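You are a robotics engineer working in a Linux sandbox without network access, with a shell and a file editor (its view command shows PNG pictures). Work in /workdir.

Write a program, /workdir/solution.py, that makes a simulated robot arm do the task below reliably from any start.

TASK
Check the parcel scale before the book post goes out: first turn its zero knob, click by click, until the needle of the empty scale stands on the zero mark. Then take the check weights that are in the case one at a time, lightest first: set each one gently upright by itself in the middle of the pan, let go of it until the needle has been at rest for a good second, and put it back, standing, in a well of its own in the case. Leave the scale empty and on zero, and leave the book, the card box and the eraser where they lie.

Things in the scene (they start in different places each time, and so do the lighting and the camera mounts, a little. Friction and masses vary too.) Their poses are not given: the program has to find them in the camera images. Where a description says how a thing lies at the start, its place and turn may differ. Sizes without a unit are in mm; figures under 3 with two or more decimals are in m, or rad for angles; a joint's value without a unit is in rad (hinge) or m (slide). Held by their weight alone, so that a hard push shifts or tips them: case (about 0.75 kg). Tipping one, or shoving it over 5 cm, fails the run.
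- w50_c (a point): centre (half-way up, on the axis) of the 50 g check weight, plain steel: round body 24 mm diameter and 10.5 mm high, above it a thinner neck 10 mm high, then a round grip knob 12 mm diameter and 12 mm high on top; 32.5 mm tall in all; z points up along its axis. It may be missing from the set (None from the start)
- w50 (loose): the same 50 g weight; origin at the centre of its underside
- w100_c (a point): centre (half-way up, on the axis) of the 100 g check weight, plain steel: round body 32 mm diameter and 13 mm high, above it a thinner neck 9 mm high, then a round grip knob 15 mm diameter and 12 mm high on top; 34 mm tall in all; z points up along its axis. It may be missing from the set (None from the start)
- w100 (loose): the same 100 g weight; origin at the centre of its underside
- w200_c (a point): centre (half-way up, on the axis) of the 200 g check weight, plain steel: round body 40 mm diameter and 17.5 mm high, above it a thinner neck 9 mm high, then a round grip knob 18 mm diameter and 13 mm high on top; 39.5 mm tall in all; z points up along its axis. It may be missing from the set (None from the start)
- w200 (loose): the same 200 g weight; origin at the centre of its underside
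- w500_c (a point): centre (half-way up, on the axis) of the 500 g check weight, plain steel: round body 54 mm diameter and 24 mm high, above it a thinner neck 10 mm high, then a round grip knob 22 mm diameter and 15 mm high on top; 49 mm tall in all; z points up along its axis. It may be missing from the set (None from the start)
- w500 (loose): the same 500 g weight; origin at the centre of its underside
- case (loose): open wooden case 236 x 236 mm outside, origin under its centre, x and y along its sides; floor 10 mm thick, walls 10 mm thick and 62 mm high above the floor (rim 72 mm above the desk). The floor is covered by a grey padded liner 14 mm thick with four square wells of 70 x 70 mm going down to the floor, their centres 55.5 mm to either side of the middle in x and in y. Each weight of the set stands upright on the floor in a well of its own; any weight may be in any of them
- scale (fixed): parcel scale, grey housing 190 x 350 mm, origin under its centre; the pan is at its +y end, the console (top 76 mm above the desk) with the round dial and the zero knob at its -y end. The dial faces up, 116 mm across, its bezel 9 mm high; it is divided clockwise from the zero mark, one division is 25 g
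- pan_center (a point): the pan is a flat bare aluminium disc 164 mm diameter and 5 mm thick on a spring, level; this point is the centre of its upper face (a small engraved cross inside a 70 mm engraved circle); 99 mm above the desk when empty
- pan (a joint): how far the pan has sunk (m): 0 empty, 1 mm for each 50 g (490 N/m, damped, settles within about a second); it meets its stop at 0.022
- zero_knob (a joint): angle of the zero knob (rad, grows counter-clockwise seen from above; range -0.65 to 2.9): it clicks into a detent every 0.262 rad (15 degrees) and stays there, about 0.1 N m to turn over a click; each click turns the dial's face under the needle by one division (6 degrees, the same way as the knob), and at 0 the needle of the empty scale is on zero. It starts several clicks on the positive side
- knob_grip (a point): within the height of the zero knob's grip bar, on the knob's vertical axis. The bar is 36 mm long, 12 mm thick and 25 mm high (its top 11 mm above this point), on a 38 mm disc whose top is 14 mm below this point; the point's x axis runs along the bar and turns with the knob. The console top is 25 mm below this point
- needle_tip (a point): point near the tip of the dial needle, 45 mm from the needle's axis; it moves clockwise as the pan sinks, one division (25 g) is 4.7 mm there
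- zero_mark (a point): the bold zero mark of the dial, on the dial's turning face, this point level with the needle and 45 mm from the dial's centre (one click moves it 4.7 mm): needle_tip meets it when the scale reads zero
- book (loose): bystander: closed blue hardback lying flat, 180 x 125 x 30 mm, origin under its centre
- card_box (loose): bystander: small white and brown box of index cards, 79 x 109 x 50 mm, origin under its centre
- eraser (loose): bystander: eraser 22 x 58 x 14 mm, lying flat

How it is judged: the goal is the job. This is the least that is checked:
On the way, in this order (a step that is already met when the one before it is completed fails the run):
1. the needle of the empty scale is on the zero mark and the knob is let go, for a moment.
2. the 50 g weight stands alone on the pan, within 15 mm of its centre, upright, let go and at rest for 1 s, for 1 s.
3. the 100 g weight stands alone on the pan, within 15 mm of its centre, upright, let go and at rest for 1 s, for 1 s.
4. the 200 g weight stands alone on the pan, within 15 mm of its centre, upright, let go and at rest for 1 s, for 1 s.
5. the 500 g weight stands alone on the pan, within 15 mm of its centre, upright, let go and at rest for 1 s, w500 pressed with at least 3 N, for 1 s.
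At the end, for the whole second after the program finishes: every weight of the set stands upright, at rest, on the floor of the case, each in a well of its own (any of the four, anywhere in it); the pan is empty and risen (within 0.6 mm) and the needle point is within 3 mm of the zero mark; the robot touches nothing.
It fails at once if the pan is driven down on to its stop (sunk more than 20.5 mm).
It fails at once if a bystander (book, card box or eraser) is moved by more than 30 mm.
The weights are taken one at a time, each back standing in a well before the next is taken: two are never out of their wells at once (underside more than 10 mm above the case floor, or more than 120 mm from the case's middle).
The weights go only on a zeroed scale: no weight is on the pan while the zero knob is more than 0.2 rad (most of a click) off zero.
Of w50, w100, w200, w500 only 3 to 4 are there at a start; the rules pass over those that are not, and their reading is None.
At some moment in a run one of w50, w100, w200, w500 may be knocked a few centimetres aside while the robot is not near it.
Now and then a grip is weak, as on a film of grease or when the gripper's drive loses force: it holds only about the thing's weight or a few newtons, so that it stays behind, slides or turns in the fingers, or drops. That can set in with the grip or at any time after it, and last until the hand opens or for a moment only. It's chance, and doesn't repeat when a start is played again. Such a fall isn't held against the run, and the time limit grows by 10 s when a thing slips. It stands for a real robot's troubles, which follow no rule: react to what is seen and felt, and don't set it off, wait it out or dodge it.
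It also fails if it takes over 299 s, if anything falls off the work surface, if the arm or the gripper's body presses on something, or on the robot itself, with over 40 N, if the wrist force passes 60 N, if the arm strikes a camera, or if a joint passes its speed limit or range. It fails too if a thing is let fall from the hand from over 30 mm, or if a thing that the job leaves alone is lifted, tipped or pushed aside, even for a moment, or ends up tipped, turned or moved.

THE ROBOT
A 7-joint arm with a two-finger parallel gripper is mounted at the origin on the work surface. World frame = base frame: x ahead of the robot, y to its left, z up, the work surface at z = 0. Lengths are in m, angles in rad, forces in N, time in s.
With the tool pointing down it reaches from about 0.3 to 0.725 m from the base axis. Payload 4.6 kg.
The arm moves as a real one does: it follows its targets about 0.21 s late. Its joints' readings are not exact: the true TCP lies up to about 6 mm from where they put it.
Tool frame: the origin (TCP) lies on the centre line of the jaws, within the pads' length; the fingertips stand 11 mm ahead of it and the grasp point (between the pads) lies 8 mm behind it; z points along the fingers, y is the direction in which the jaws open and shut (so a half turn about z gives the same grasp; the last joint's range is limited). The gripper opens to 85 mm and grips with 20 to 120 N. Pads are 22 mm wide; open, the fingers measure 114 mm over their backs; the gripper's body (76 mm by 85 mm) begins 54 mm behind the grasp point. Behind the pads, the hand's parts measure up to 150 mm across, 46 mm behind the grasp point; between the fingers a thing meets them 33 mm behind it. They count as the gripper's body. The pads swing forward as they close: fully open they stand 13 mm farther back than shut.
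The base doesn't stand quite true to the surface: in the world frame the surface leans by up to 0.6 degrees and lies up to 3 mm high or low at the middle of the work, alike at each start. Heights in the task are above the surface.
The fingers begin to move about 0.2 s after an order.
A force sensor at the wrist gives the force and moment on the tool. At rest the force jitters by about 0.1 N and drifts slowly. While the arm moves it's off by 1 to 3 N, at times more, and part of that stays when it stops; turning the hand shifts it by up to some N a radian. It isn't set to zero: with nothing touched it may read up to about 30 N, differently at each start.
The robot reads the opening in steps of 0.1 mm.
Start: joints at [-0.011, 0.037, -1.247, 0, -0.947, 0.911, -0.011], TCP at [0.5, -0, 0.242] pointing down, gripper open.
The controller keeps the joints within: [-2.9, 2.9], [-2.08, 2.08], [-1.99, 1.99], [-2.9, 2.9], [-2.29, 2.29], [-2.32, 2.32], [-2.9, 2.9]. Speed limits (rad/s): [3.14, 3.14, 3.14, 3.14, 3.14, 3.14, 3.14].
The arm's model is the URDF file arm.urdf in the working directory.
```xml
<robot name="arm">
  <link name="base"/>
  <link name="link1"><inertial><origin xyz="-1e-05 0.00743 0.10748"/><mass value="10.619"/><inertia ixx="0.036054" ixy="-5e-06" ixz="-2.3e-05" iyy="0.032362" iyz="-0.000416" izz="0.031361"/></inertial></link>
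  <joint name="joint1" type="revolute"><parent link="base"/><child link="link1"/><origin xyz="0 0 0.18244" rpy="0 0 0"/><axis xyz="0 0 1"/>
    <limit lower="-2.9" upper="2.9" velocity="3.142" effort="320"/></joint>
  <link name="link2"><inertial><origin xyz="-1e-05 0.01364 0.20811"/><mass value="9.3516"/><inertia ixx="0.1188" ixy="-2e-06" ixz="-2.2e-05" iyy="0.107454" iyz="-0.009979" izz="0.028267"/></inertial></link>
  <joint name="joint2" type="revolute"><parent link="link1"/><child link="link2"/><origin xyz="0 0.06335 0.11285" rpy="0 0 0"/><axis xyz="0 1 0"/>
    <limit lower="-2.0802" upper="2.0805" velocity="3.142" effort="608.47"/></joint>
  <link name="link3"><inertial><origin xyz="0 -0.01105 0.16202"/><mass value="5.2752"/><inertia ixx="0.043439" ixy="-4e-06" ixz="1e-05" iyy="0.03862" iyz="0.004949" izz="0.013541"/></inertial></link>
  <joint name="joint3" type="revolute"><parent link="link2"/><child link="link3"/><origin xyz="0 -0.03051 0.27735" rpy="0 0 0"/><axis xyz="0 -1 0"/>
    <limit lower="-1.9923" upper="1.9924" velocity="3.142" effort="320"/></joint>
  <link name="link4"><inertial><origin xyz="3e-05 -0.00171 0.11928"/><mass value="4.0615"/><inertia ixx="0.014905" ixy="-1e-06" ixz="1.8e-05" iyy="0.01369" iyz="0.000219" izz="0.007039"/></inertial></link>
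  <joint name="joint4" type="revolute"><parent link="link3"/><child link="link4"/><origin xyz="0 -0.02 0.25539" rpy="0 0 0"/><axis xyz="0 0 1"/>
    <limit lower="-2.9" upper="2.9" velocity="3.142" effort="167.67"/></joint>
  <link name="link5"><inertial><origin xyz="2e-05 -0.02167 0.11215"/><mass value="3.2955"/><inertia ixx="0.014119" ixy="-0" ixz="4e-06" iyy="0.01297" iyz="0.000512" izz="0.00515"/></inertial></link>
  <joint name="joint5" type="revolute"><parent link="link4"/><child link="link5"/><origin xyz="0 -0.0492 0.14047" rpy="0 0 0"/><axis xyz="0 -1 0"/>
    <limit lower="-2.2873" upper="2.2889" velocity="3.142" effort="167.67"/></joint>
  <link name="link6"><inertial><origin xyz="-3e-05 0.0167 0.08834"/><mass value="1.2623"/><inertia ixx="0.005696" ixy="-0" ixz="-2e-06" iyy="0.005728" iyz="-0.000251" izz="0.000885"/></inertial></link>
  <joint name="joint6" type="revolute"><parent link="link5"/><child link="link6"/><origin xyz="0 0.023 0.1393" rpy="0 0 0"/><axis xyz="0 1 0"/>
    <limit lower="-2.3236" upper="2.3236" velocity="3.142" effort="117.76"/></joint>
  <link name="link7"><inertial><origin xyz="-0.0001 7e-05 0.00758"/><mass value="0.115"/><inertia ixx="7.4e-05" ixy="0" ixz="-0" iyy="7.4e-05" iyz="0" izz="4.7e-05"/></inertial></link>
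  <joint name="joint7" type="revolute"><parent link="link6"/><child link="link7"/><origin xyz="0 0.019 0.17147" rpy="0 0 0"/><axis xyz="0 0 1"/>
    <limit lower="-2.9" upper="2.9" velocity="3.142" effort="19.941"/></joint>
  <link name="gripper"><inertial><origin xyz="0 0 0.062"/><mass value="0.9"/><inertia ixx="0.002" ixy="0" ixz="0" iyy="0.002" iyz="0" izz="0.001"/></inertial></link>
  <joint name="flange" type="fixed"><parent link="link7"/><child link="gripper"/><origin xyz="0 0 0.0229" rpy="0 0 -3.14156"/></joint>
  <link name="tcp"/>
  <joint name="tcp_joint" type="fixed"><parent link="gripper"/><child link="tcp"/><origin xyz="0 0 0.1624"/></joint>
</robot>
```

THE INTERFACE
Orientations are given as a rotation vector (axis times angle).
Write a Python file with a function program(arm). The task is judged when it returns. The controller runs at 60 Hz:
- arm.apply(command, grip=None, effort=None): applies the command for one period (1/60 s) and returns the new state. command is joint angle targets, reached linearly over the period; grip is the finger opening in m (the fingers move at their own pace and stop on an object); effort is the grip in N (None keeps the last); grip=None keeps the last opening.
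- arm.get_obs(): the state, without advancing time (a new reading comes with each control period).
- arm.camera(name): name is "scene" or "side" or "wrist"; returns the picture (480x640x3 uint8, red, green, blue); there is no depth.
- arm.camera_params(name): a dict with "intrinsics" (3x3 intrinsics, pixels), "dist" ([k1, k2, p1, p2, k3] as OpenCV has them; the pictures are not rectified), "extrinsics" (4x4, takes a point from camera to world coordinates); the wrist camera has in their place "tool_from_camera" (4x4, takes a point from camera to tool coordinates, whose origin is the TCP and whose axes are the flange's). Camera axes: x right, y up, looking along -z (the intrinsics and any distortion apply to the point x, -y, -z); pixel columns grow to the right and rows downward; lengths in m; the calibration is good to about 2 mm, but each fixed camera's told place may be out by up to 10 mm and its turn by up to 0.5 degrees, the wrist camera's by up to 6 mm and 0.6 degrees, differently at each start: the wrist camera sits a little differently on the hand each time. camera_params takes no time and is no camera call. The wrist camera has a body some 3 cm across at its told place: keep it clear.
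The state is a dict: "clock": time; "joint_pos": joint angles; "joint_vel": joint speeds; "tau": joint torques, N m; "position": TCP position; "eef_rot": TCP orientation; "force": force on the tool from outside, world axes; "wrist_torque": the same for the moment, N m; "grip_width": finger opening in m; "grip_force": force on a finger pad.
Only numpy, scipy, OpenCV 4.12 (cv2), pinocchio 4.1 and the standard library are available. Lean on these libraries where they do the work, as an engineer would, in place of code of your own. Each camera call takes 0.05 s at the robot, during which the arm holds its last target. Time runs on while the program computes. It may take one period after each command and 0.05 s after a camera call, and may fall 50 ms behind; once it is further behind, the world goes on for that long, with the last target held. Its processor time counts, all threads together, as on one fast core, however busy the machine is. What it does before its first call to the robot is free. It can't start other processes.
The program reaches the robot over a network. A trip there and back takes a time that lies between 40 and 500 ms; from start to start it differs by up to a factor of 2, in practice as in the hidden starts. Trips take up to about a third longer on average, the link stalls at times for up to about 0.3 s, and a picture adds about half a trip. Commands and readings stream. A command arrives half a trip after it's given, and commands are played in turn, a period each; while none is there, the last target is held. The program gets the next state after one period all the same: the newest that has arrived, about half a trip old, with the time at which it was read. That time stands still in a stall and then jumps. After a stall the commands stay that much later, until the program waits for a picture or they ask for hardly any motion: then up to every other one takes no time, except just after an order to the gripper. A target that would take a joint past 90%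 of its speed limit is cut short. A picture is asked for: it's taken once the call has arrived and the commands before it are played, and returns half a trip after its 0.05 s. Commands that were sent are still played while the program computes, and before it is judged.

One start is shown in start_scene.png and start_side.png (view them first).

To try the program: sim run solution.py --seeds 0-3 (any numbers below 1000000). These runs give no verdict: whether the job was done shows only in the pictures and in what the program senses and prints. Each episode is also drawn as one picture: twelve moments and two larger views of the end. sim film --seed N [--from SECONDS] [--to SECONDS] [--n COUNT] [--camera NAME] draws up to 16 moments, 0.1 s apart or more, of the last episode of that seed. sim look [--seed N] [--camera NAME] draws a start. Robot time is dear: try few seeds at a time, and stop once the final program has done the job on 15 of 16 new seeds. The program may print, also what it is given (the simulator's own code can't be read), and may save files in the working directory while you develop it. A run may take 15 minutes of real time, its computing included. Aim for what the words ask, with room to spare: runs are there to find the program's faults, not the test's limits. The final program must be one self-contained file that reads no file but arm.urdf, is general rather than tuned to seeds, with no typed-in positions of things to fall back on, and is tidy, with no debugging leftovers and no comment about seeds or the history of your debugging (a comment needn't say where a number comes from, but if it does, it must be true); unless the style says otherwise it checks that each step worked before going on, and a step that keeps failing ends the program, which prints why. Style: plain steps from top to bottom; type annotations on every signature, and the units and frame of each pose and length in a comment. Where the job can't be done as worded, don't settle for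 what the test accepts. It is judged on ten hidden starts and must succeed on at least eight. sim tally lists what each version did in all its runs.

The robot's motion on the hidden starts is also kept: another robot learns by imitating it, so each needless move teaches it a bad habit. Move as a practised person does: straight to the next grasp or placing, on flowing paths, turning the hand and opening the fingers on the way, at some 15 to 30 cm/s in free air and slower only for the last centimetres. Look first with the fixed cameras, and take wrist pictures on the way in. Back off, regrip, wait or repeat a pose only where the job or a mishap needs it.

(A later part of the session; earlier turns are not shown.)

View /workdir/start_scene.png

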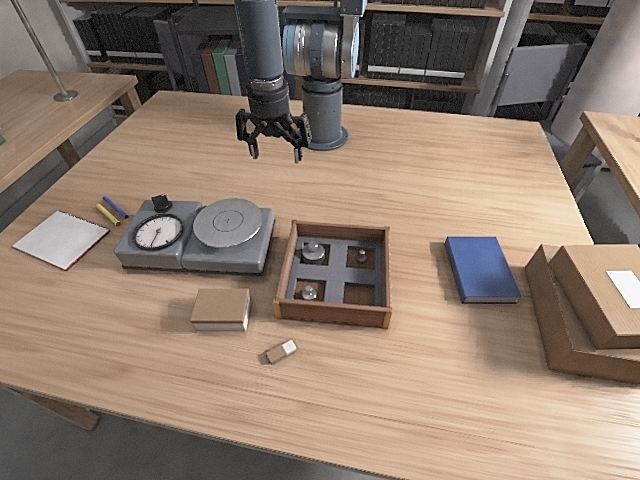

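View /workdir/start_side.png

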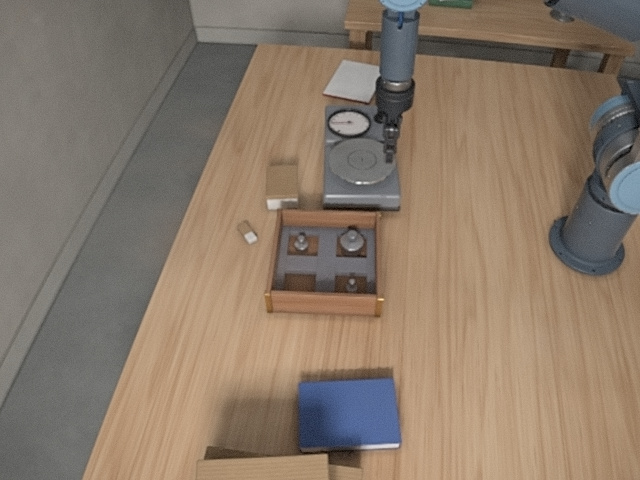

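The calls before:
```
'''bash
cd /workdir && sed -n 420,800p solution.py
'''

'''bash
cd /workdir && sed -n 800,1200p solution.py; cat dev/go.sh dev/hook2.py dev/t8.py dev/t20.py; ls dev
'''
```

```text
    """The well of each weight that stands in one, and its underside's centre (xyz)."""
    found = [[find_weight([view], weight, case.room(well, weight)) for well in range(4)]
             for weight in WEIGHTS]
    pairs = zip(*linear_sum_assignment([[score for _, score in row] for row in found], maximize=True))
    print(np.array([[score for _, score in row] for row in found]).round(2).tolist())
    return {WEIGHTS[i]: (well, found[i][well][0]) for i, well in pairs if found[i][well][1] > 0.58}


@dataclass
class Lying:
    """A weight on its side: its body's centre (xyz), and the heading and the rise of its axis."""
    centre: Array
    yaw: float
    pitch: float

    def axis(self) -> Array:
        """The unit vector from the body to the knob."""
        return np.r_[np.cos(self.pitch) * heading(self.yaw), np.sin(self.pitch)]

    def point(self, weight: Weight, height: Any) -> Array:
        """The point of the axis (xyz) at `height` (m) from the underside."""
        return self.centre + np.multiply.outer(height - weight.body_top / 2, self.axis())

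    def outline(self, view: View, weight: Weight) -> Outline:
        """The flanks and the near halves of the rims of the body and the knob."""
        side = np.cross(self.axis(), view.eye - self.centre)
        side /= np.linalg.norm(side)
        near, parts = np.cross(side, self.axis()), []
        for radius, ends, count in ((weight.body_radius, (0.0, weight.body_top), 8),
                                    (weight.knob_radius, (weight.knob_bottom, weight.knob_top), 5)):
            middle = self.point(weight, np.linspace(ends[0] + 0.0015, ends[1] - 0.0015, 5))
            parts += [(middle + sign * radius * side, np.tile(self.axis(), (5, 1))) for sign in (1, -1)]
            arc = heading(np.linspace(-1.2, 1.2, count))
            parts += [(self.point(weight, end) + radius * arc @ (near, side), arc @ (side, -near))
                      for end in ends]
        return join(*parts)


def find_lying(views: list[View], weight: Weight, supports: Array) -> tuple[Lying, float]:
    """How the weight lies with its body on one of the places (N x 3), and how well that fits."""
    def best(centres: Array, yaws: Array, pitches: Array) -> tuple[Lying, float]:
        middle, found = centres.mean(0), []
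        for yaw, pitch in product(yaws, pitches):
            scores = np.mean([edge_scores(view, view.colour, Lying(middle, yaw, pitch).outline(view, weight),
                                          centres - middle, 3.0) for view in views], 0)
            found.append((Lying(centres[scores.argmax()], yaw, pitch), float(scores.max())))
        return max(found, key=lambda item: item[1])

    on_knob = -np.arctan2(weight.body_radius - weight.knob_radius, weight.knob_top - weight.body_top)
    rough, _ = best(supports + (0, 0, weight.body_radius + 0.001), np.radians(np.arange(-180, 180, 12)),
                    np.array([on_knob, 0.0, 0.35]))
    return best(rough.centre + at_height(grid(0.002, 0.0005).reshape(-1, 2), 0),
                rough.yaw + np.radians(np.arange(-9, 10, 3)), np.array([rough.pitch]))


def glints(view: View, weight: Weight, supports: Array) -> list[tuple[Array, float]]:
    """The three places (of N x 3) above which edges of all directions crowd most, as they do
    on shiny steel, each with the strength of that."""
    shade = 60 * np.log(view.light + 15)
    slope = np.stack([cv2.Sobel(shade, -1, 1, 0), cv2.Sobel(shade, -1, 0, 1)]) / 8
    gx, gy = slope / np.sqrt(1 + (slope ** 2).sum(0) / 36)
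    xx, xy, yy = (cv2.GaussianBlur(term, (0, 0), 4) for term in (gx * gx, gx * gy, gy * gy))
    crowding = cv2.GaussianBlur((xx + yy) / 2 - np.hypot((xx - yy) / 2, xy), (0, 0), 8)
    pixels = view.project(supports + (0, 0, weight.body_radius))
    strength, found = sample(crowding, pixels[None])[0] * in_picture(pixels), []
    for _ in range(3):
        found.append((supports[strength.argmax()], float(strength.max())))
        strength = strength * (np.linalg.norm(pixels - pixels[strength.argmax()], axis=1) > 35)
    return found


@dataclass
class Desk:
    """What is known of the things on the desk."""
    dial: Array  # xyz of the desk under the dial, as the scene camera places it
    pan: Array  # xyz of the empty pan's centre
    scale_yaw: float  # heading of the scale's x axis, along which the empty scale's needle points
    case: Case
    wells: dict[Weight, int]  # each weight's own well
    bases: dict[Weight, Array]  # xyz of each weight's underside's centre, as last known

    def loaded_pan(self, weight: Weight) -> Array:
        """The pan's centre (xyz) with the weight on it."""
        return self.pan - (0, 0, weight.grams * SINK_PER_GRAM)

    def height(self, xy: Array, weight: Weight) -> Array:
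        """The height (m) of the topmost surface at the xy places, leaving out that weight."""
        local = np.abs(turned(xy - self.case.centre[:2], -self.case.yaw))
        across, well = local.max(-1), np.abs(local - WELLS[0]).max(-1)
        z = self.case.centre[2] + np.select(
            [well < WELL_HALF, across < CASE_INNER, across < CASE_OUTER], [0, LINER_TOP, RIM_TOP], -FLOOR_Z)
        x, y = np.moveaxis(turned(xy - self.pan[:2], -self.scale_yaw), -1, 0)
        housing = (np.abs(x) < HOUSING_HALF_X) & (HOUSING_Y[0] < y) & (y < HOUSING_Y[1])
        z = np.where(housing, self.pan[2] - PAN_Z + np.where(y < CONSOLE_Y, BEZEL_Z, DECK_Z), z)
        z = np.where(np.hypot(x, y) < PAN_RADIUS, self.pan[2], z)
        for other, base in self.bases.items():
            if other != weight:
                off = np.linalg.norm(xy - base[:2], axis=-1)
                z = np.select([off < other.knob_radius, off < other.body_radius],
                              [base[2] + other.knob_top, base[2] + other.body_top], z)
        return z

    def on_pan(self, places: Array) -> Array:
        return np.linalg.norm(places[..., :2] - self.pan[:2], axis=-1) < PAN_RADIUS

    def supports(self, weight: Weight, near: Array, half: float, step: float) -> Array:
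        """The places (N x 3) that could bear the weight, within `half` of the xy place."""
        xy = near[:2] + grid(half, step).reshape(-1, 2)
        across = np.abs(turned(xy - self.case.centre[:2], -self.case.yaw)).max(-1)
        free = (across < CASE_INNER - 0.006) | (across > CASE_OUTER + 0.006)
        for other, base in self.bases.items():
            if other != weight:
                free &= np.linalg.norm(xy - base[:2], axis=1) > other.body_radius + 0.01
        xy = xy[free]
        places = at_height(xy, np.where(self.on_pan(xy), self.loaded_pan(weight)[2], self.height(xy, weight)))
        beside = np.linalg.norm(xy - self.pan[:2], axis=1) > PAN_RADIUS - 0.012
        under_pan = at_height(xy[self.on_pan(xy) & beside], self.pan[2] - PAN_Z + DECK_Z)
        return np.concatenate([places, under_pan])


# ---------------------------------------------------------------- the robot

def tool_at(pose: Array) -> pin.SE3:
    """The tool frame of a hand pose."""
    return pin.SE3(pin.rpy.rpyToMatrix(np.pi, -pose[4], pose[3]), pose[:3].copy())


def raised(pose: Array, height: float) -> Array:
    return pose + (0, 0, height, 0, 0)


def at_least(pose: Array, z: float) -> Array:
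    """The hand pose, raised to the height z if it is lower."""
    return raised(pose, max(z - pose[2], 0))


class Robot:
    """The arm, moved along smoothed straight legs between hand poses."""

    def __init__(self, arm: Any) -> None:
        self.arm = arm
        self.model = pin.buildModelFromUrdf("arm.urdf")
        self.data = self.model.createData()
        self.tcp = self.model.getFrameId("tcp")
        self.state = arm.get_obs()
        self.joints = np.array(self.state["joint_pos"])
        # The spare joint: joint 5 bends in step with the elbow, as it does at the start.
        self.posture = np.array([0, 0, -self.joints[4] / self.joints[2], 0, 1, 0, 0])
        axes = self.tool().rotation
        self.pose = np.r_[self.state["position"], np.arctan2(axes[1, 0], axes[0, 0]), 0]  # as commanded
        params = arm.camera_params("wrist")
        self.mount = calibrate_wrist(View(arm.camera("wrist"), params, params["tool_from_camera"]),
                                     self.state["grip_width"])

    def tool(self) -> pin.SE3:
        """The tool frame as last read."""
        return pin.SE3(pin.exp3(np.array(self.state["eef_rot"])), np.array(self.state["position"]))

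    def solve(self, pose: Array, joints: Array) -> Array | None:
        """The joint angles for a hand pose close to that of `joints`; None if out of reach."""
        for _ in range(4):
            jacobian = pin.computeFrameJacobian(self.model, self.data, joints, self.tcp, pin.LOCAL)
            pin.framesForwardKinematics(self.model, self.data, joints)
            error = pin.log6(self.data.oMf[self.tcp].actInv(tool_at(pose))).vector
            joints = joints + np.linalg.solve(np.vstack([jacobian, self.posture]),
                                              np.r_[error, -self.posture @ joints])
        within = (np.abs(joints) < self.model.upperPositionLimit - 0.015).all() and joints[2] < -0.15
        return joints if within and np.linalg.norm(error) < 1e-4 else None

    def can_reach(self, *poses: Array) -> bool:
        """Whether the hand can pass straight from one of the poses to the next."""
        joints = self.joints
        for start, end in zip((self.pose, *poses), poses):
            for pose in np.linspace(start, end, 20):
                if (joints := self.solve(pose, joints)) is None:
                    return False
        return True

    def step(self, pose: Array) -> None:
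        """Command a hand pose for one period."""
        joints = self.solve(pose, self.joints)
        if joints is None:
            raise Failure(f"the hand pose {pose.round(3)} is out of reach")
        self.pose, self.joints = pose, joints
        self.state = self.arm.apply(joints)

    def path(self, legs: tuple[Leg, ...], turn_rate: float = 1.5) -> Array:
        """A hand pose for each period, passing along the legs without a halt."""
        path = [self.pose]
        for pose, speed in legs:
            change = pose - path[-1]
            seconds = max(np.linalg.norm(change[:3]) / speed, abs(change[3]) / turn_rate,
                          abs(change[4]) / 0.7)
            path.extend(np.linspace(path[-1], pose, round(seconds * RATE) + 1)[1:])
        path.append(legs[-1][0])
        window = np.hanning(int(BLEND * RATE) | 1)
        padded = np.pad(path, ((len(window) // 2,) * 2, (0, 0)), "edge")
        return ndimage.convolve1d(padded, window / window.sum(), axis=0, mode="nearest")[2:-2]

    def go(self, *legs: Leg, stop: Callable[[], bool] = lambda: False) -> bool:
        """Move along the legs. False if the move was stopped."""
        for pose in self.path(legs):
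            self.step(pose)
            if stop():
                return False
        return True

    def lower(self, *legs: Leg, limit: float) -> bool:
        """Move down the legs. False if the hand met over `limit` (N) and stopped there."""
        free = self.state["force"][2]
        if self.go(*legs, stop=lambda: self.state["force"][2] - free > limit):
            return True
        for pose in np.linspace(self.pose, at_least(self.pose, self.state["position"][2]), 6):
            self.step(pose)
        return False

    def wait(self, seconds: float, until: Callable[[], bool] = lambda: False) -> bool:
        """Hold the pose for the time, or until the condition is met (then True)."""
        for _ in range(round(seconds * RATE)):
            if until():
                return True
            self.step(self.pose)
        return until()

    def settle(self) -> None:
        """Let the arm catch up with its target."""
        self.wait(1.2, lambda: np.linalg.norm(self.state["position"] - self.pose[:3]) < 0.0015
                  and abs(self.state["joint_pos"][6] - self.joints[6]) < 0.01)

    def picture(self, name: str) -> tuple[Array, dict[str, Array]]:
        image = self.arm.camera(name)
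        self.state = self.arm.get_obs()
        return image, self.arm.camera_params(name)

    def look_from(self, name: str) -> View:
        """A fixed camera's picture."""
        image, params = self.picture(name)
        return View(image, params, params["extrinsics"])

    def look(self) -> View:
        """A wrist picture of the surroundings."""
        self.settle()
        before = self.tool()
        image, params = self.picture("wrist")
        return View(image, params, pin.SE3.Interpolate(before, self.tool(), 0.4).homogeneous @ self.mount)

    def look_in_hand(self) -> View:
        """A wrist picture of what is held, posed as if the arm had caught up with its target."""
        return View(*self.picture("wrist"), tool_at(self.pose).homogeneous @ self.mount)

    def fingers(self, opening: float) -> None:
        """Order the fingers to an opening (m) without waiting for them."""
        self.state = self.arm.apply(self.joints, opening, GRIP_FORCE)

    def holds(self, thickness: float) -> bool:
        return abs(self.state["grip_width"] - thickness) < 0.004

    def grips_firmly(self) -> bool:
        return self.state["grip_force"] > 0.4 * GRIP_FORCE

    def grasp(self, thickness: float) -> bool:
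        """Shut the fingers. True if they hold something of that thickness (m)."""
        self.fingers(0.0)
        self.wait(1.5, lambda: self.grips_firmly() or self.state["grip_width"] < thickness / 2)
        self.wait(0.05)
        return self.holds(thickness)

    def release(self, opening: float) -> None:
        """Open the fingers to `opening` (m) and wait until they have let go."""
        self.fingers(opening)
        if not self.wait(2.0, lambda: self.state["grip_width"] > opening - 0.008):
            raise Failure("the fingers do not open")


# ---------------------------------------------------------------- the zero knob

def clicks_off_zero(view: View, dial: Array) -> float:
    """How many clicks the knob has to turn clockwise to bring the zero mark under the needle."""
    return wrap(zero_heading(view, dial) - needle_heading(view, dial)) / DIVISION


def turn_knob(robot: Robot, near: Array, zero: float, clicks: float) -> None:
    """Turn the knob near the xy place clockwise by `clicks`, until its bar has the heading `zero`."""
    if zero + clicks * CLICK > np.arctan2(near[1], near[0]) + WRIST_TURN:
        zero -= np.pi
    bar, opening = zero + clicks * CLICK, BAR_THICKNESS + 0.033
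    robot.fingers(opening)
    robot.go((np.r_[near, BAR_Z + 0.055, bar, 0], FAST))
    knob = find_knob(robot.look(), near)
    hold = np.r_[knob[:2], knob[2] - COLLAR_Z + DISC_Z + 0.008 + TIP, bar, 0]
    unloaded, give = np.array(robot.state["force"]), np.zeros(5)
    if (robot.lower((raised(hold, 0.03), MEDIUM), (raised(hold, 0.012), MEDIUM), (hold, SLOW), limit=8)
            and robot.grasp(BAR_THICKNESS)):
        for pose in robot.path(((np.r_[hold[:3], zero, 0], SLOW),), turn_rate=3 * CLICK):
            force = robot.state["force"] - unloaded
            if np.linalg.norm(force) > 40:
                break
            give[:3] += YIELD * force / RATE  # the hand follows the knob's own axis
            robot.step(pose + give)
        robot.wait(0.15)
        print("give", (give*1e3).round(1), force.round(1), knob.round(4))
    robot.release(opening)


def zero_scale(robot: Robot, scene: View, dial: Array, pan_xy: Array) -> tuple[Array, float]:
    """Bring the needle on to the zero mark, and check it from above. Returns the pan's centre
    (xyz) and the needle's heading, as seen in that check."""
    knob = find_knob_roughly(scene, dial)
    needle, clicks = needle_heading(scene, dial), round(clicks_off_zero(scene, dial))
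    lookout = np.r_[(dial[:2] + pan_xy) / 2 - 0.03 * heading(needle), 0.21, needle, 0]
    for _ in range(TRIES):
        print(f"Turning the zero knob by {clicks:.1f} clicks")
        turn_knob(robot, knob, needle, clicks)  # at zero its bar is parallel to the needle
        robot.go((raised(robot.pose, 0.04), MEDIUM), (lookout, FAST))
        view = robot.look()
        pan = find_pan(view, pan_xy)
        near_dial = find_dial(view, dial[:2], 0.03, pan[2] - PAN_Z)
        needle, clicks = needle_heading(view, near_dial), clicks_off_zero(view, near_dial)
        print("off", round(clicks, 2), pan.round(4))
        if abs(clicks) < 0.3:
            return pan, needle
    raise Failure(f"the needle is still {clicks:.1f} divisions off zero")


# ---------------------------------------------------------------- the weights

def opening_for(weight: Weight) -> float:
    """The fingers' opening (m) with which they pass over the weight's knob."""
    return 2 * weight.knob_radius + 0.016


def grip_pose(weight: Weight, base: Array, yaw: float, lean: float) -> Array:
    """The hand pose that holds the knob of a weight whose underside's centre is `base`."""
    return np.r_[base[:2], base[2] + weight.knob_bottom - 0.002 + TIP, yaw, lean]


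def clearest(robot: Robot, desk: Desk, weight: Weight, grips: list[tuple[Array, float, float]]) -> int:
    """Which of the grips (hand pose, opening, cost) within reach is best, given the room that
    the open hand has there."""
    costs = []
    for pose, opening, cost in grips:
        half = np.vstack([FINGER + (0, opening / 2, 0), BODY_CORNER])
        hand = np.concatenate([half * (x, y, 1) for x in (1, 0, -1) for y in (1, -1)])
        costs.append(hand @ tool_at(pose).rotation.T + pose[:3])
    points, costs = np.array(costs), np.array([cost for _, _, cost in grips])
    for margin, penalty in ((0.0, 20), (0.002, 5), (0.004, 2)):  # m of room on every side
        around = points[:, :, None, :2] + margin * heading(desk.case.yaw + np.arange(4) * np.pi / 2)
        sunk = (desk.height(around, weight).max(-1) - points[..., 2]).max(-1)
        costs += penalty * (sunk > 0) * (1 + 50 * sunk)
    for index in costs.argsort():
        if costs[index] < 38 and robot.can_reach(raised(grips[index][0], 0.1), grips[index][0]):
            print("  grip", grips[index][0].round(3), costs[index].round(2))
            return int(index)
    raise Failure(f"the {weight.grams} g weight is where the hand cannot get at it")


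def choose_grip(robot: Robot, desk: Desk, weight: Weight, base: Array) -> Array:
    """The grip pose that keeps the open hand clear with the least turning and leaning."""
    turns = [turn for turn in np.radians(np.arange(-180, 181, 15)) if abs(robot.pose[3] + turn) < 1.9]
    grips = [(grip_pose(weight, base, robot.pose[3] + turn, lean), opening_for(weight),
              abs(turn) + 2 * abs(lean)) for turn in turns for lean in np.radians((0, 10, -10, 20, -20))]
    return grips[clearest(robot, desk, weight, grips)][0]


def survey(robot: Robot, case: Case) -> tuple[Case, dict[Weight, tuple[int, Array]]]:
    """Look down on the whole case, with the jaws along one of its diagonals for the next grip."""
    yaw = robot.pose[3] + wrap(case.yaw + np.pi / 4 - robot.pose[3], np.pi / 2)
    lookout = np.r_[case.centre[:2] - 0.012 * heading(yaw), 0.24, yaw, 0]
    robot.go((at_least(robot.pose, 0.09), FAST), (lookout, FAST))
    view = robot.look()
    case = find_case(view, case)
    return case, find_weights(view, case)


def reach_for(robot: Robot, desk: Desk, weight: Weight) -> None:
    """Bring the open fingers round the weight's knob, looking afresh on the way down."""
    base, well = desk.bases[weight], desk.wells[weight]
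    in_well = desk.case.holds(well, base)
    hover = np.r_[base[:2], base[2] + 0.1, choose_grip(robot, desk, weight, base)[3], 0]
    robot.fingers(opening_for(weight) + 0.012)
    if in_well:
```

```text
    if in_well:
        robot.go((at_least(robot.pose, 0.08), FAST), (hover, FAST))
    else:
        robot.go((at_least(robot.pose, 0.17), FAST), (at_least(hover, 0.15), FAST))
    view = robot.look()
    if in_well:
        desk.case = find_case(view, desk.case)
    base, score = find_weight([view], weight, desk.case.room(well, weight) if in_well else base[None])
    print(weight.grams, base.round(4), (1e3*turned(base[:2]-desk.case.well(well)[:2],-desk.case.yaw)).round(1), round(score, 2))
    if in_well and score < 0.55:
        raise Lost(base)
    desk.bases[weight] = base
    hold = choose_grip(robot, desk, weight, base)
    robot.fingers(opening_for(weight))
    if not robot.lower((raised(hold, 0.055), FAST), (raised(hold, 0.015), MEDIUM), (hold, SLOW), limit=6):
        raise Lost(base)


def seen_in_hand(view: View, weight: Weight, base: Array, yaw: float, shifts: Array) -> Array:
    """How well the held weight's outline, where the fingers leave it in sight, agrees with the
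    picture after each shift (N x 3, m) from `base`."""
    points, tangents = weight_outline(weight, base)
    ahead = (points[:, :2] - base[:2]) @ heading(yaw) > 0.75 * weight.body_radius
    shown = ahead | (points[:, 2] > base[2] + weight.knob_bottom)
    return edge_scores(view, view.colour, (points[shown], tangents[shown]), shifts, 3.0)


def seat_in_hand(robot: Robot, weight: Weight, base: Array) -> Array:
    """Where the underside's centre of the weight just gripped is, from the TCP (world axes)."""
    shifts = at_height(turned(grid(0.004, 0.0002).reshape(-1, 2) * (1, 0.5), robot.pose[3]), 0)
    below = np.r_[robot.pose[:2], base[2]]
    scores = seen_in_hand(robot.look_in_hand(), weight, below, robot.pose[3], shifts)
    return below + shifts[scores.argmax()] - robot.pose[:3]


def slid_down(robot: Robot, weight: Weight, seat: Array) -> float:
    """How far (m) the held weight has slid down the pads from its `seat`."""
    slides = np.arange(-0.002, SLIDE, 0.00025)
    scores = seen_in_hand(robot.look_in_hand(), weight, robot.pose[:3] + seat, robot.pose[3],
                          np.outer(slides, (0, 0, -1)))
    print("  slide", (seat*1e3).round(1), round(1e3*slides[scores.argmax()],1), scores.max().round(2), scores[slides < 0.002].max().round(2), scores[slides > 0.004].max().round(2))
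    return float(slides[scores.argmax()]) if scores.max() > scores[slides < 0.002].max() + 0.08 else 0.0


def carrying_legs(desk: Desk, start: Array, goal: Array, offset: Array) -> list[Leg]:
    """The way of a held weight's underside from `start` to just above `goal`, over the case's
    rim and the pan, as legs for the hand, whose pose is `offset` from that underside."""
    clear, way = desk.pan[2] + 0.022, goal[:2] - start[:2]
    corner = way * min(0.03 / (np.linalg.norm(way) + 1e-6), 0.5)
    in_case = np.abs(turned(start[:2] - desk.case.centre[:2], -desk.case.yaw)).max() < CASE_INNER
    turn_off = clear - 0.03 if in_case else clear - 0.005
    places = [(start + (0, 0, 0.006), SLOW), (np.r_[start[:2], turn_off], FAST),
              (np.r_[start[:2] + corner, clear], FAST), (np.r_[goal[:2] - corner, clear], FAST),
              (np.r_[goal[:2], max(clear - 0.03, goal[2] + SLIDE)], FAST),
              (np.r_[goal[:2], min(clear - 0.03, goal[2] + 0.04)], FAST), (goal + (0, 0, SLIDE), MEDIUM)]
    if goal[2] + SLIDE > clear - 0.03:
        del places[5]
    return [(np.r_[place, 0, 0] + offset, speed) for place, speed in places]


def move_weight(robot: Robot, desk: Desk, weight: Weight, goal: Array) -> None:
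    """Grip the weight between the open fingers, stand it on `goal` (xyz) and let go."""
    start, hold, thickness = desk.bases[weight], robot.pose, 2 * weight.knob_radius
    offset = np.r_[0, 0, hold[2] - start[2], hold[3:]]

    def troubled() -> bool:
        """The weight has gone, or the grip is weak while it can still be put straight back."""
        over_start = np.linalg.norm(robot.pose[:2] - start[:2]) < 0.01
        return not robot.holds(thickness) or (over_start and not robot.grips_firmly())

    for _ in range(TRIES):
        if not robot.grasp(thickness):
            robot.release(opening_for(weight))
            raise Lost(start)
        seat = seat_in_hand(robot, weight, start)
        arrived = robot.go(*carrying_legs(desk, start, goal, offset), stop=troubled)
        rest = np.r_[goal, 0, 0] + offset if arrived else hold
        if not arrived and robot.holds(thickness):
            print(f"The grip on the {weight.grams} g weight is weak: setting it back")
            robot.go((at_least(rest, min(robot.pose[2], rest[2] + SLIDE)), MEDIUM))
        if robot.holds(thickness):
            rest = raised(rest, slid_down(robot, weight, seat) + (0.0003 if desk.on_pan(rest) else 0.0008))
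            robot.lower((raised(rest, min(0.006, robot.pose[2] - rest[2])), SLOW), (rest, GENTLE),
                        limit=0.01 * weight.grams + 4)
        if not robot.holds(thickness):
            raise Lost(robot.state["position"])
        robot.settle()
        robot.release(opening_for(weight))
        if arrived:
            desk.bases[weight] = goal
            return
        robot.go((hold, SLOW))
    raise Failure(f"the grip on the {weight.grams} g weight stays weak")


def read_at_rest(robot: Robot, desk: Desk, rest: float) -> float:
    """Wait until the needle has stood still for `rest` (s); returns its reading in g."""
    start = since = robot.state["clock"]
    resting = np.inf
    while robot.state["clock"] < start + 12:
        robot.wait(0.25)
        needle = needle_heading(robot.look_from("scene"), desk.dial)
        grams = wrap(desk.scale_yaw - needle - 2) + 2
        grams *= GRAMS_PER_DIVISION / DIVISION
        if abs(grams - resting) > GRAMS_PER_DIVISION / 2:
            resting, since = grams, robot.state["clock"]
        if robot.state["clock"] - since >= rest:
            return grams
    raise Failure("the needle does not come to rest")


def weigh(robot: Robot, desk: Desk, weight: Weight) -> None:
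    """Stand the weight in the middle of the pan and leave it alone until the needle rests."""
    middle = desk.loaded_pan(weight)
    move_weight(robot, desk, weight, middle)
    robot.fingers(opening_for(weight) + 0.012)
    grams = read_at_rest(robot, desk, REST)
    base, score = find_weight([robot.look()], weight, desk.supports(weight, middle, 0.008, 0.001))
    print(f"The {weight.grams} g weight reads about {grams:.0f} g", (1e3*(base-middle)).round(1), round(score,2))
    if score < 0.22 or abs(grams - weight.grams) > GRAMS_PER_DIVISION + 0.25 * weight.grams:
        raise Lost(middle)
    hold = grip_pose(weight, base, *robot.pose[3:])
    if np.linalg.norm(hold - robot.pose) > 0.004:
        robot.go((hold, SLOW))


# ---------------------------------------------------------------- after a slip

def look_down(robot: Robot, place: Array, z: float, turn: float = 0.0) -> View:
    """A wrist picture from the height z above the xy place, with the fingers out of the way and
    the hand turned by `turn` towards the middle of its range."""
    yaw = np.clip(robot.pose[3] - np.copysign(turn, robot.pose[3]), -1.9, 1.9)
    robot.fingers(0.085)
    robot.go((at_least(robot.pose, 0.16), FAST), (np.r_[place[:2] - 0.012 * heading(yaw), z, yaw, 0], FAST))
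    return robot.look()


def find_standing(views: list[View], desk: Desk, weight: Weight, places: Array) -> tuple[Array, float]:
    """As find_weight, less the score that wood lends to any steel on it, standing or not."""
    base, score = find_weight(views, weight, places)
    return base, score - 0.2 * (base[2] < desk.case.centre[2] + 0.005)


def make_out(views: list[View], desk: Desk, weight: Weight, near: Array) -> tuple[Array | Lying, float]:
    """The weight near that support (xyz), as its underside's centre if it stands and as Lying if
    not, and how well that fits."""
    places = desk.supports(weight, near, weight.body_radius + 0.01, weight.body_radius / 8)
    places = places[np.abs(places[:, 2] - near[2]) < 0.02]
    r = find_standing(views, desk, weight, places), find_lying(views, weight, places)
    print("   make_out", near.round(3), r[0][0].round(3), round(r[0][1], 2), r[1][0].centre.round(3), np.degrees([r[1][0].yaw,r[1][0].pitch]).round(), round(r[1][1], 2))
    return max(r, key=lambda item: item[1])


def search(robot: Robot, desk: Desk, weight: Weight, place: Array) -> Array | Lying:
    """Find a weight that has gone astray near the xy place. The needle tells if it is on the pan.
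    What does not plainly stand is looked at from two more sides."""
    view = look_down(robot, place, 0.24)
    on_pan = read_at_rest(robot, desk, 0.0) > weight.grams / 2
    between = (desk.pan + desk.case.centre) / 2
    examined: list[Array] = []
    for lookout in [desk.pan] if on_pan else [place, desk.case.centre, between, (between + desk.pan) / 2]:
        if np.linalg.norm(lookout[:2] - robot.pose[:2]) > 0.04 or robot.pose[2] < 0.23:
            view = look_down(robot, lookout, 0.24)
        places = desk.supports(weight, lookout, 0.14, 0.0017)
        places = places[(places[:, 2] > desk.pan[2] - 0.012) == on_pan]
        base, score = find_standing([view], desk, weight, places)
        spots = glints(view, weight, places)
        print("  search", lookout.round(3), base.round(3), round(score, 2), [(p.round(3), round(s, 1)) for p, s in spots])
        if score > 0.4:
            return base
        if on_pan:
            groups = [[base] + [spot for spot, _ in spots]]
        else:
            groups = [[base]] if score > 0.33 else []
            groups += [[spot] for spot, strength in spots[:2] if strength > 3]
        for group in groups:
            if any(np.linalg.norm(group[0] - spot) < 0.015 for spot in examined):
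                continue
            examined.append(group[0])
            centre = desk.pan if on_pan else group[0]
            z = max(centre[2] + 0.11, 0.16)
            views = [view, look_down(robot, centre, z), look_down(robot, centre, z, 1.1)]
            found, score = max((make_out(views, desk, weight, spot) for spot in group), key=lambda item: item[1])
            if score > (0.2 if on_pan else 0.27):
                return found
    raise Failure(f"the {weight.grams} g weight is not to be seen")


def grip_lying(weight: Weight, lying: Lying, point: Array, yaw: float, lean: float) -> Array:
    """The hand pose whose fingers pass through `point` (xyz) and end just above the support."""
    tip_z = lying.centre[2] - weight.body_radius + 0.002 + FINGER[0, 0] * abs(np.sin(lean))
    tip_z = max(tip_z, point[2] - 0.009)
    ahead = np.r_[np.sin(lean) * heading(yaw), -np.cos(lean)]
    return np.r_[point + ((point[2] - tip_z) / np.cos(lean) - TIP) * ahead, yaw, lean]


def pick_lying(robot: Robot, hold: Array, opening: float) -> bool:
    """Go down to the hand pose and shut the fingers. True if they hold something."""
    robot.fingers(opening)
    robot.go((at_least(raised(hold, 0.07), 0.14), FAST))
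    robot.lower((raised(hold, 0.05), MEDIUM), (hold, GENTLE), limit=4)
    robot.settle()
    robot.grasp(0.01)
    return robot.state["grip_width"] > 0.008


def lay_on_pan(robot: Robot, desk: Desk, weight: Weight, lying: Lying, yaw: float) -> None:
    """Lift a fallen weight, by its sides or its ends, and lay it on the pan at the heading `yaw`."""
    grips = []
    for quarter, lean, slip in product(range(4), np.radians((0, 12, -12, 24, -24)), (0, 0.004, -0.004)):
        by_ends, turn = quarter % 2, wrap(lying.yaw + quarter * np.pi / 2)
        point = lying.point(weight, (weight.knob_top if by_ends else weight.body_top) / 2)
        opening = (weight.knob_top + 0.003 if by_ends else 2 * weight.body_radius) + 0.009
        grips.append((grip_lying(weight, lying, point + np.r_[slip * heading(turn), 0], turn, lean), opening,
                      0.2 * abs(turn - robot.pose[3]) + abs(lean) + 100 * abs(slip) + by_ends))
    hold, opening, _ = grips[clearest(robot, desk, weight, grips)]
    if pick_lying(robot, hold, opening):
        rest = np.r_[desk.loaded_pan(weight) + (0, 0, robot.pose[2] - lying.centre[2] + weight.body_radius + 0.002),
                     wrap(hold[3] - lying.yaw + yaw), hold[4]]
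        thickness, z = robot.state["grip_width"], rest[2] + 0.04
        if robot.go((raised(robot.pose, 0.01), SLOW), (at_least(robot.pose, z), MEDIUM),
                    (at_least(rest, z), MEDIUM), stop=lambda: robot.state["grip_width"] < thickness / 3):
            robot.lower((raised(rest, 0.012), SLOW), (rest, GENTLE), limit=0.01 * weight.grams + 2)
    robot.release(opening)


def stand_up(robot: Robot, desk: Desk, weight: Weight, lying: Lying, yaw: float) -> None:
    """Take a weight that lies on the pan by its sides, swing the hand over to the heading `yaw`
    until the knob is on top, and set the weight down."""
    opening, height = 2 * weight.body_radius + 0.016, 0.014  # m; the pads' middle from the underside
    hold = grip_lying(weight, lying, lying.point(weight, height), wrap(lying.yaw), RIGHTING_LEANS[0])
    if not pick_lying(robot, hold, opening) or not robot.holds(2 * weight.body_radius):
        robot.release(opening)
        return
    rest = np.r_[0, 0, 0, yaw, RIGHTING_LEANS[1]]
    base = tool_at(rest).act(tool_at(robot.pose).actInv(lying.point(weight, 0.0)))
    tilt = np.pi / 2 - lying.pitch - np.ptp(RIGHTING_LEANS)
    rest[:3] = desk.loaded_pan(weight) - base + np.r_[-0.02 * heading(yaw), weight.body_radius * abs(np.sin(tilt))]
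    if robot.go((raised(robot.pose, 0.04), SLOW), (np.r_[rest[:2], rest[2] + 0.045, yaw, 0], MEDIUM),
                (raised(rest, 0.04), MEDIUM), stop=lambda: not robot.holds(2 * weight.body_radius)):
        robot.lower((raised(rest, 0.01), SLOW), (rest, GENTLE), limit=0.01 * weight.grams + 3)
    robot.settle()
    robot.release(min(opening + 0.012, 0.085))
    robot.wait(0.3)
    robot.go((raised(robot.pose, 0.075), MEDIUM))


def recover(robot: Robot, desk: Desk, weight: Weight, place: Array) -> None:
    """Find a weight that has gone astray near the xy place, and see to it that it stands."""
    print(f"The {weight.grams} g weight has gone astray: searching for it")
    yaw = np.arctan2(desk.pan[1], desk.pan[0]) + RIGHTING_YAW
    for _ in range(TRIES + 1):
        found = search(robot, desk, weight, place)
        if not isinstance(found, Lying):
            desk.bases[weight] = found
            return
        print(f"The {weight.grams} g weight lies on its side")
        if np.linalg.norm(found.centre[:2] - desk.pan[:2]) < 0.055 and abs(wrap(found.yaw)) < 2:
            stand_up(robot, desk, weight, found, yaw)
        else:
            lay_on_pan(robot, desk, weight, found, yaw)
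        place = robot.state["position"]
    raise Failure(f"the {weight.grams} g weight cannot be stood up")


# ---------------------------------------------------------------- the job

def handle(robot: Robot, desk: Desk, weight: Weight, weighed: bool) -> None:
    """Weigh the weight unless that is done, and stand it in its well, wherever it gets to."""
    for _ in range(TRIES):
        try:
            reach_for(robot, desk, weight)
            if not weighed:
                weigh(robot, desk, weight)
                weighed = True
            move_weight(robot, desk, weight, desk.case.well(desk.wells[weight]))
            return
        except Lost as lost:
            recover(robot, desk, weight, lost.place)
            if weighed and desk.case.holds(desk.wells[weight], desk.bases[weight]):
                return
    raise Failure(f"the {weight.grams} g weight keeps getting away")


def leave_tidy(robot: Robot, desk: Desk) -> None:
    """Check from above that each weight stands in its well, and that the scale is back on zero."""
    for _ in range(TRIES):
        desk.case, found = survey(robot, desk.case)
        desk.bases.update({weight: base for weight, (_, base) in found.items() if weight in desk.wells})
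        strays = [weight for weight in desk.wells if weight not in found]
        if not strays:
            break
        recover(robot, desk, strays[0], desk.bases[strays[0]])
        handle(robot, desk, strays[0], weighed=True)
    else:
        raise Failure("not every weight stands in a well")
    grams = read_at_rest(robot, desk, 0.0)
    if abs(grams) > GRAMS_PER_DIVISION:
        raise Failure(f"the scale reads {grams:.0f} g at the end")


def check_scale(robot: Robot) -> None:
    # 1. Find the scale and the case with the fixed cameras.
    scene = robot.look_from("scene")
    dial = find_dial(scene, REACH_CENTRE, REACH_HALF, 0.0)
    pan_xy = find_pan_roughly(scene, dial[:2], 0.2)
    case = find_case_roughly([scene, robot.look_from("side")])

    # 2. Zero the scale.
    pan, scale_yaw = zero_scale(robot, scene, dial, pan_xy)

    # 3. See which weights there are.
    case, found = survey(robot, case)
    if len(found) < 3:
        raise Failure(f"only {len(found)} weights can be seen in the case")
    desk = Desk(dial, pan, scale_yaw, case, {weight: well for weight, (well, _) in found.items()},
                {weight: base for weight, (_, base) in found.items()})

    # 4. Weigh each, lightest first, and put it back.
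    for weight in sorted(found, key=lambda weight: weight.grams):
        handle(robot, desk, weight, weighed=False)

    # 5. Draw back and check the result.
    leave_tidy(robot, desk)


def program(arm: Any) -> None:
    try:
        check_scale(Robot(arm))
        print("Done: the scale is empty and on zero, and the weights are back in the case")
    except Failure as failure:
        print(f"Stopped: {failure}")
#!/bin/bash
cat solution.py $3 dev/wrap.py > dev/rec.py; dev/run.sh dev/rec.py $1 $2

_S=dict(n=None,rng=np.random.default_rng(),grips=0,k=np.random.default_rng().integers(1,7),t=0)
def _hook(s,grip):
    if not s.log: return grip
    o=s.log[-1][2]
    if grip is not None and grip>0: _S['n']=None; return grip
    if _S['n'] is None:
        if s.g==0 and o['grip_force']>10 and o['position'][1]>-0.2:
            _S['grips']+=1; _S['n']=0; _S['w']=o['grip_width']
            _S['t']=int(_S['rng'].uniform(0.45,1.7)*60) if _S['grips']==_S['k'] else 10**6
        return grip
    _S['n']+=1
    if _S['n']==_S['t']: print('DROP',round(o['clock'],1)); return _S['w']+0.0035
    if _S['n']==_S['t']+10: return 0.0
    return grip
import sys; sys.path.insert(0,'.')
from solution import *
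import solution as S
from u import *
def views(d):
    n,im,p,o=d['pics'][0]; T=calibrate_wrist(View(im,p,p['tool_from_camera']),o['grip_width'])
    return [(n,o,View(im,p,p['extrinsics'] if n!='wrist' else tcp(o)@T)) for n,im,p,o in d['pics']]
def trace(d,t0,t1,k=6):
    L=[x for x in d['log'] if t0<x[2]['clock']<t1]; f0=L[0][2]['force']; m0=L[0][2]['wrist_torque']
    for q,g,o in L[::k]:
        R=tcp(o); print(f"{o['clock']:.2f}",o['position']*1e3,f"yaw {np.degrees(np.arctan2(R[1,0],R[0,0])):.1f} F",o['force']-f0,f"Mz {o['wrist_torque'][2]-m0[2]:.2f} w {o['grip_width']*1e3:.1f} gf {o['grip_force']:.1f}",g)
if __name__=='__main__':
    d=load('c1'); V=views(d); print([(n,round(o['clock'],1)) for n,o,v in V if n=='wrist'])
    trace(d,2.5,12,12)
    tile([v.rgb.astype('u1') for n,o,v in V if n=='wrist'][1:13],3)
from t8 import *
import io,contextlib,solution
from multiprocessing import Pool
cv2.setNumThreads(1)
def setup(f):
    d=load(f); V=views(d); sc=V[1][2]; dial=find_dial(sc,REACH_CENTRE,REACH_HALF,0); w=[(o,v) for n,o,v in V if n=='wrist']
    pan=find_pan(w[2][1],find_pan_roughly(sc,dial[:2],0.2)); case=find_case(w[3][1],find_case_roughly([sc,V[2][2]]))
    with contextlib.redirect_stdout(io.StringIO()): found=find_weights(w[3][1],case)
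    desk=Desk(dial,pan,needle_heading(sc,dial),case,{k:x[0] for k,x in found.items()},{k:x[1] for k,x in found.items()})
    return desk,[(o,v) for o,v in w[4:] if o['grip_width']>0.07]
def score(view,outline,shifts,mode):
    n=view.normals(outline)[1]; px=view.project(outline[0]+shifts[:,None]); ch=view.colour
    a=contrast(ch,px,1.5*n); b=contrast(ch,px,1.5*n[:,::-1]*(1,-1))
    if mode&1:
        b=np.maximum(b,(contrast(ch,px+4*n,1.5*n)+contrast(ch,px-4*n,1.5*n))/2)
    return (a-b)/(a+b+(8 if mode&4 else 3))*in_picture(px)
def outl(L,view,w,mode):
    o=L.outline(view,w)
    if mode&2:
        ax=L.axis(); side=np.cross(ax,view.eye-L.centre); side/=np.linalg.norm(side); near=np.cross(side,ax)
        # far half of the visible cap, neck flanks
        end=0. if ax@(view.eye-L.centre)<0 else w.body_top
        arc=heading(np.r_[np.linspace(1.7,2.5,4),-np.linspace(1.7,2.5,4)]); mid=L.point(w,np.linspace(w.body_top+.004,w.knob_bottom-.001,3))
        o=join(o,(L.point(w,end)+w.body_radius*arc@(near,side),arc@(side,-near)),*[(mid+s*0.58*w.knob_radius*side,np.tile(ax,(3,1))) for s in(1,-1)])
    return o
def run(a):
    f,k=a; desk,L=setup(f); L=L[3*k:3*k+3]
    if len(L)<3: return None
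    w=WEIGHTS[k]; P=desk.supports(w,L[0][0]['position'],0.06,0.002); P=P[(P[:,2]>0.09)==(k==0)]; near=glints(L[0][1],w,P)[0][0]
    P=desk.supports(w,near,0.018,0.001); P=P[abs(P[:,2]-near[2])<0.005]; C=P+(0,0,w.body_radius); m=C.mean(0)
    pit=-np.arctan((w.body_radius-w.knob_radius)/(w.knob_top-w.body_top)); H=[(y,p) for y in np.radians(np.arange(0,360,10)) for p in (pit,0)]
    out=f+f' {w.grams}\n'; ims=[]
    for mode in (0,1,2,3,6):
        S_=np.array([[score(v,outl(Lying(m,y,p),v,w,mode),C-m,mode).mean(1) for y,p in H] for o,v in L]); St=np.array([score(v,weight_outline(w,P.mean(0)),P-P.mean(0),mode).mean(1) for o,v in L])
        T=S_.mean(0); h,i=np.unravel_index(T.argmax(),T.shape)
        good=(np.abs(wrap(np.array(H)[:,0]-H[h][0]))<0.4)[:,None]&(np.linalg.norm(C-C[i],axis=1)<0.004)
        out+=f"  m{mode} yaw {np.degrees(H[h]).round(0)} "+' | '.join(f"{x[good].max():.2f} {x[~good].max():.2f} s{st.max():.2f}" for x,st in zip([*S_,T],[*St,St.mean(0)]))+'\n'
        if mode==2: ims=[draw(v,[outl(Lying(C[i],*H[h]),v,w,2)[0]],2,50) for o,v in L]
    return out,ims
if __name__=='__main__':
    R=[r for r in Pool(4).map(run,[(f'h{s}',k) for s in range(25,31) for k in(0,1)]) if r]
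    print(''.join(r[0] for r in R)); tile(sum([r[1] for r in R],[]),9)
a.png
a0.pkl
a1.pkl
a2.pkl
a3.pkl
b.png
b4.pkl
b5.pkl
b6.pkl
c0.pkl
c1.pkl
c2.pkl
c3.pkl
c4.pkl
c5.pkl
c6.pkl
c7.pkl
d8.pkl
d9.pkl
e0.pkl
e10.pkl
e11.pkl
e14.pkl
f12.pkl
f13.pkl
f15.pkl
f16.pkl
g.txt
g17.pkl
g18.pkl
g19.pkl
g20.pkl
g21.pkl
g22.pkl
g23.pkl
g24.pkl
go.sh
h25.pkl
h26.pkl
h27.pkl
h28.pkl
h29.pkl
h30.pkl
hk.py
hook1.py
hook2.py
hook3.py
i25.pkl
i27.pkl
i28.pkl
i30.pkl
j31.pkl
j32.pkl
j33.pkl
j34.pkl
j35.pkl
j36.pkl
lib.py
look_0_scene.png
look_0_side.png
look_10_scene.png
look_10_side.png
look_11_scene.png
look_11_side.png
look_1_scene.png
look_1_side.png
look_2_scene.png
look_2_side.png
look_3_scene.png
look_3_side.png
look_4_scene.png
look_4_side.png
look_5_scene.png
look_5_side.png
look_6_scene.png
look_6_side.png
look_7_scene.png
look_7_side.png
look_8_scene.png
look_8_side.png
look_9_scene.png
look_9_side.png
m_scene.png
m_side.png
o.txt
o2.txt
p0.py
p1.py
rec.py
run.sh
s0.pkl
s1.pkl
s10.pkl
s11.pkl
s12.pkl
s13.pkl
s14.pkl
s15.pkl
s2.pkl
s3.pkl
s4.pkl
s5.pkl
s6.pkl
s7.pkl
s8.pkl
s9.pkl
show.py
t1.py
t10.py
t11.py
t12.py
t13.py
t14.py
t15.py
t16.py
t17.py
t18.py
t19.py
t2.py
t20.py
t3.py
t4.py
t5.py
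t6.py
t7.py
t8.py
t9.py
u.py
v.py
v1.py
v2.py
v3.py
vision.py
wrap.py
```

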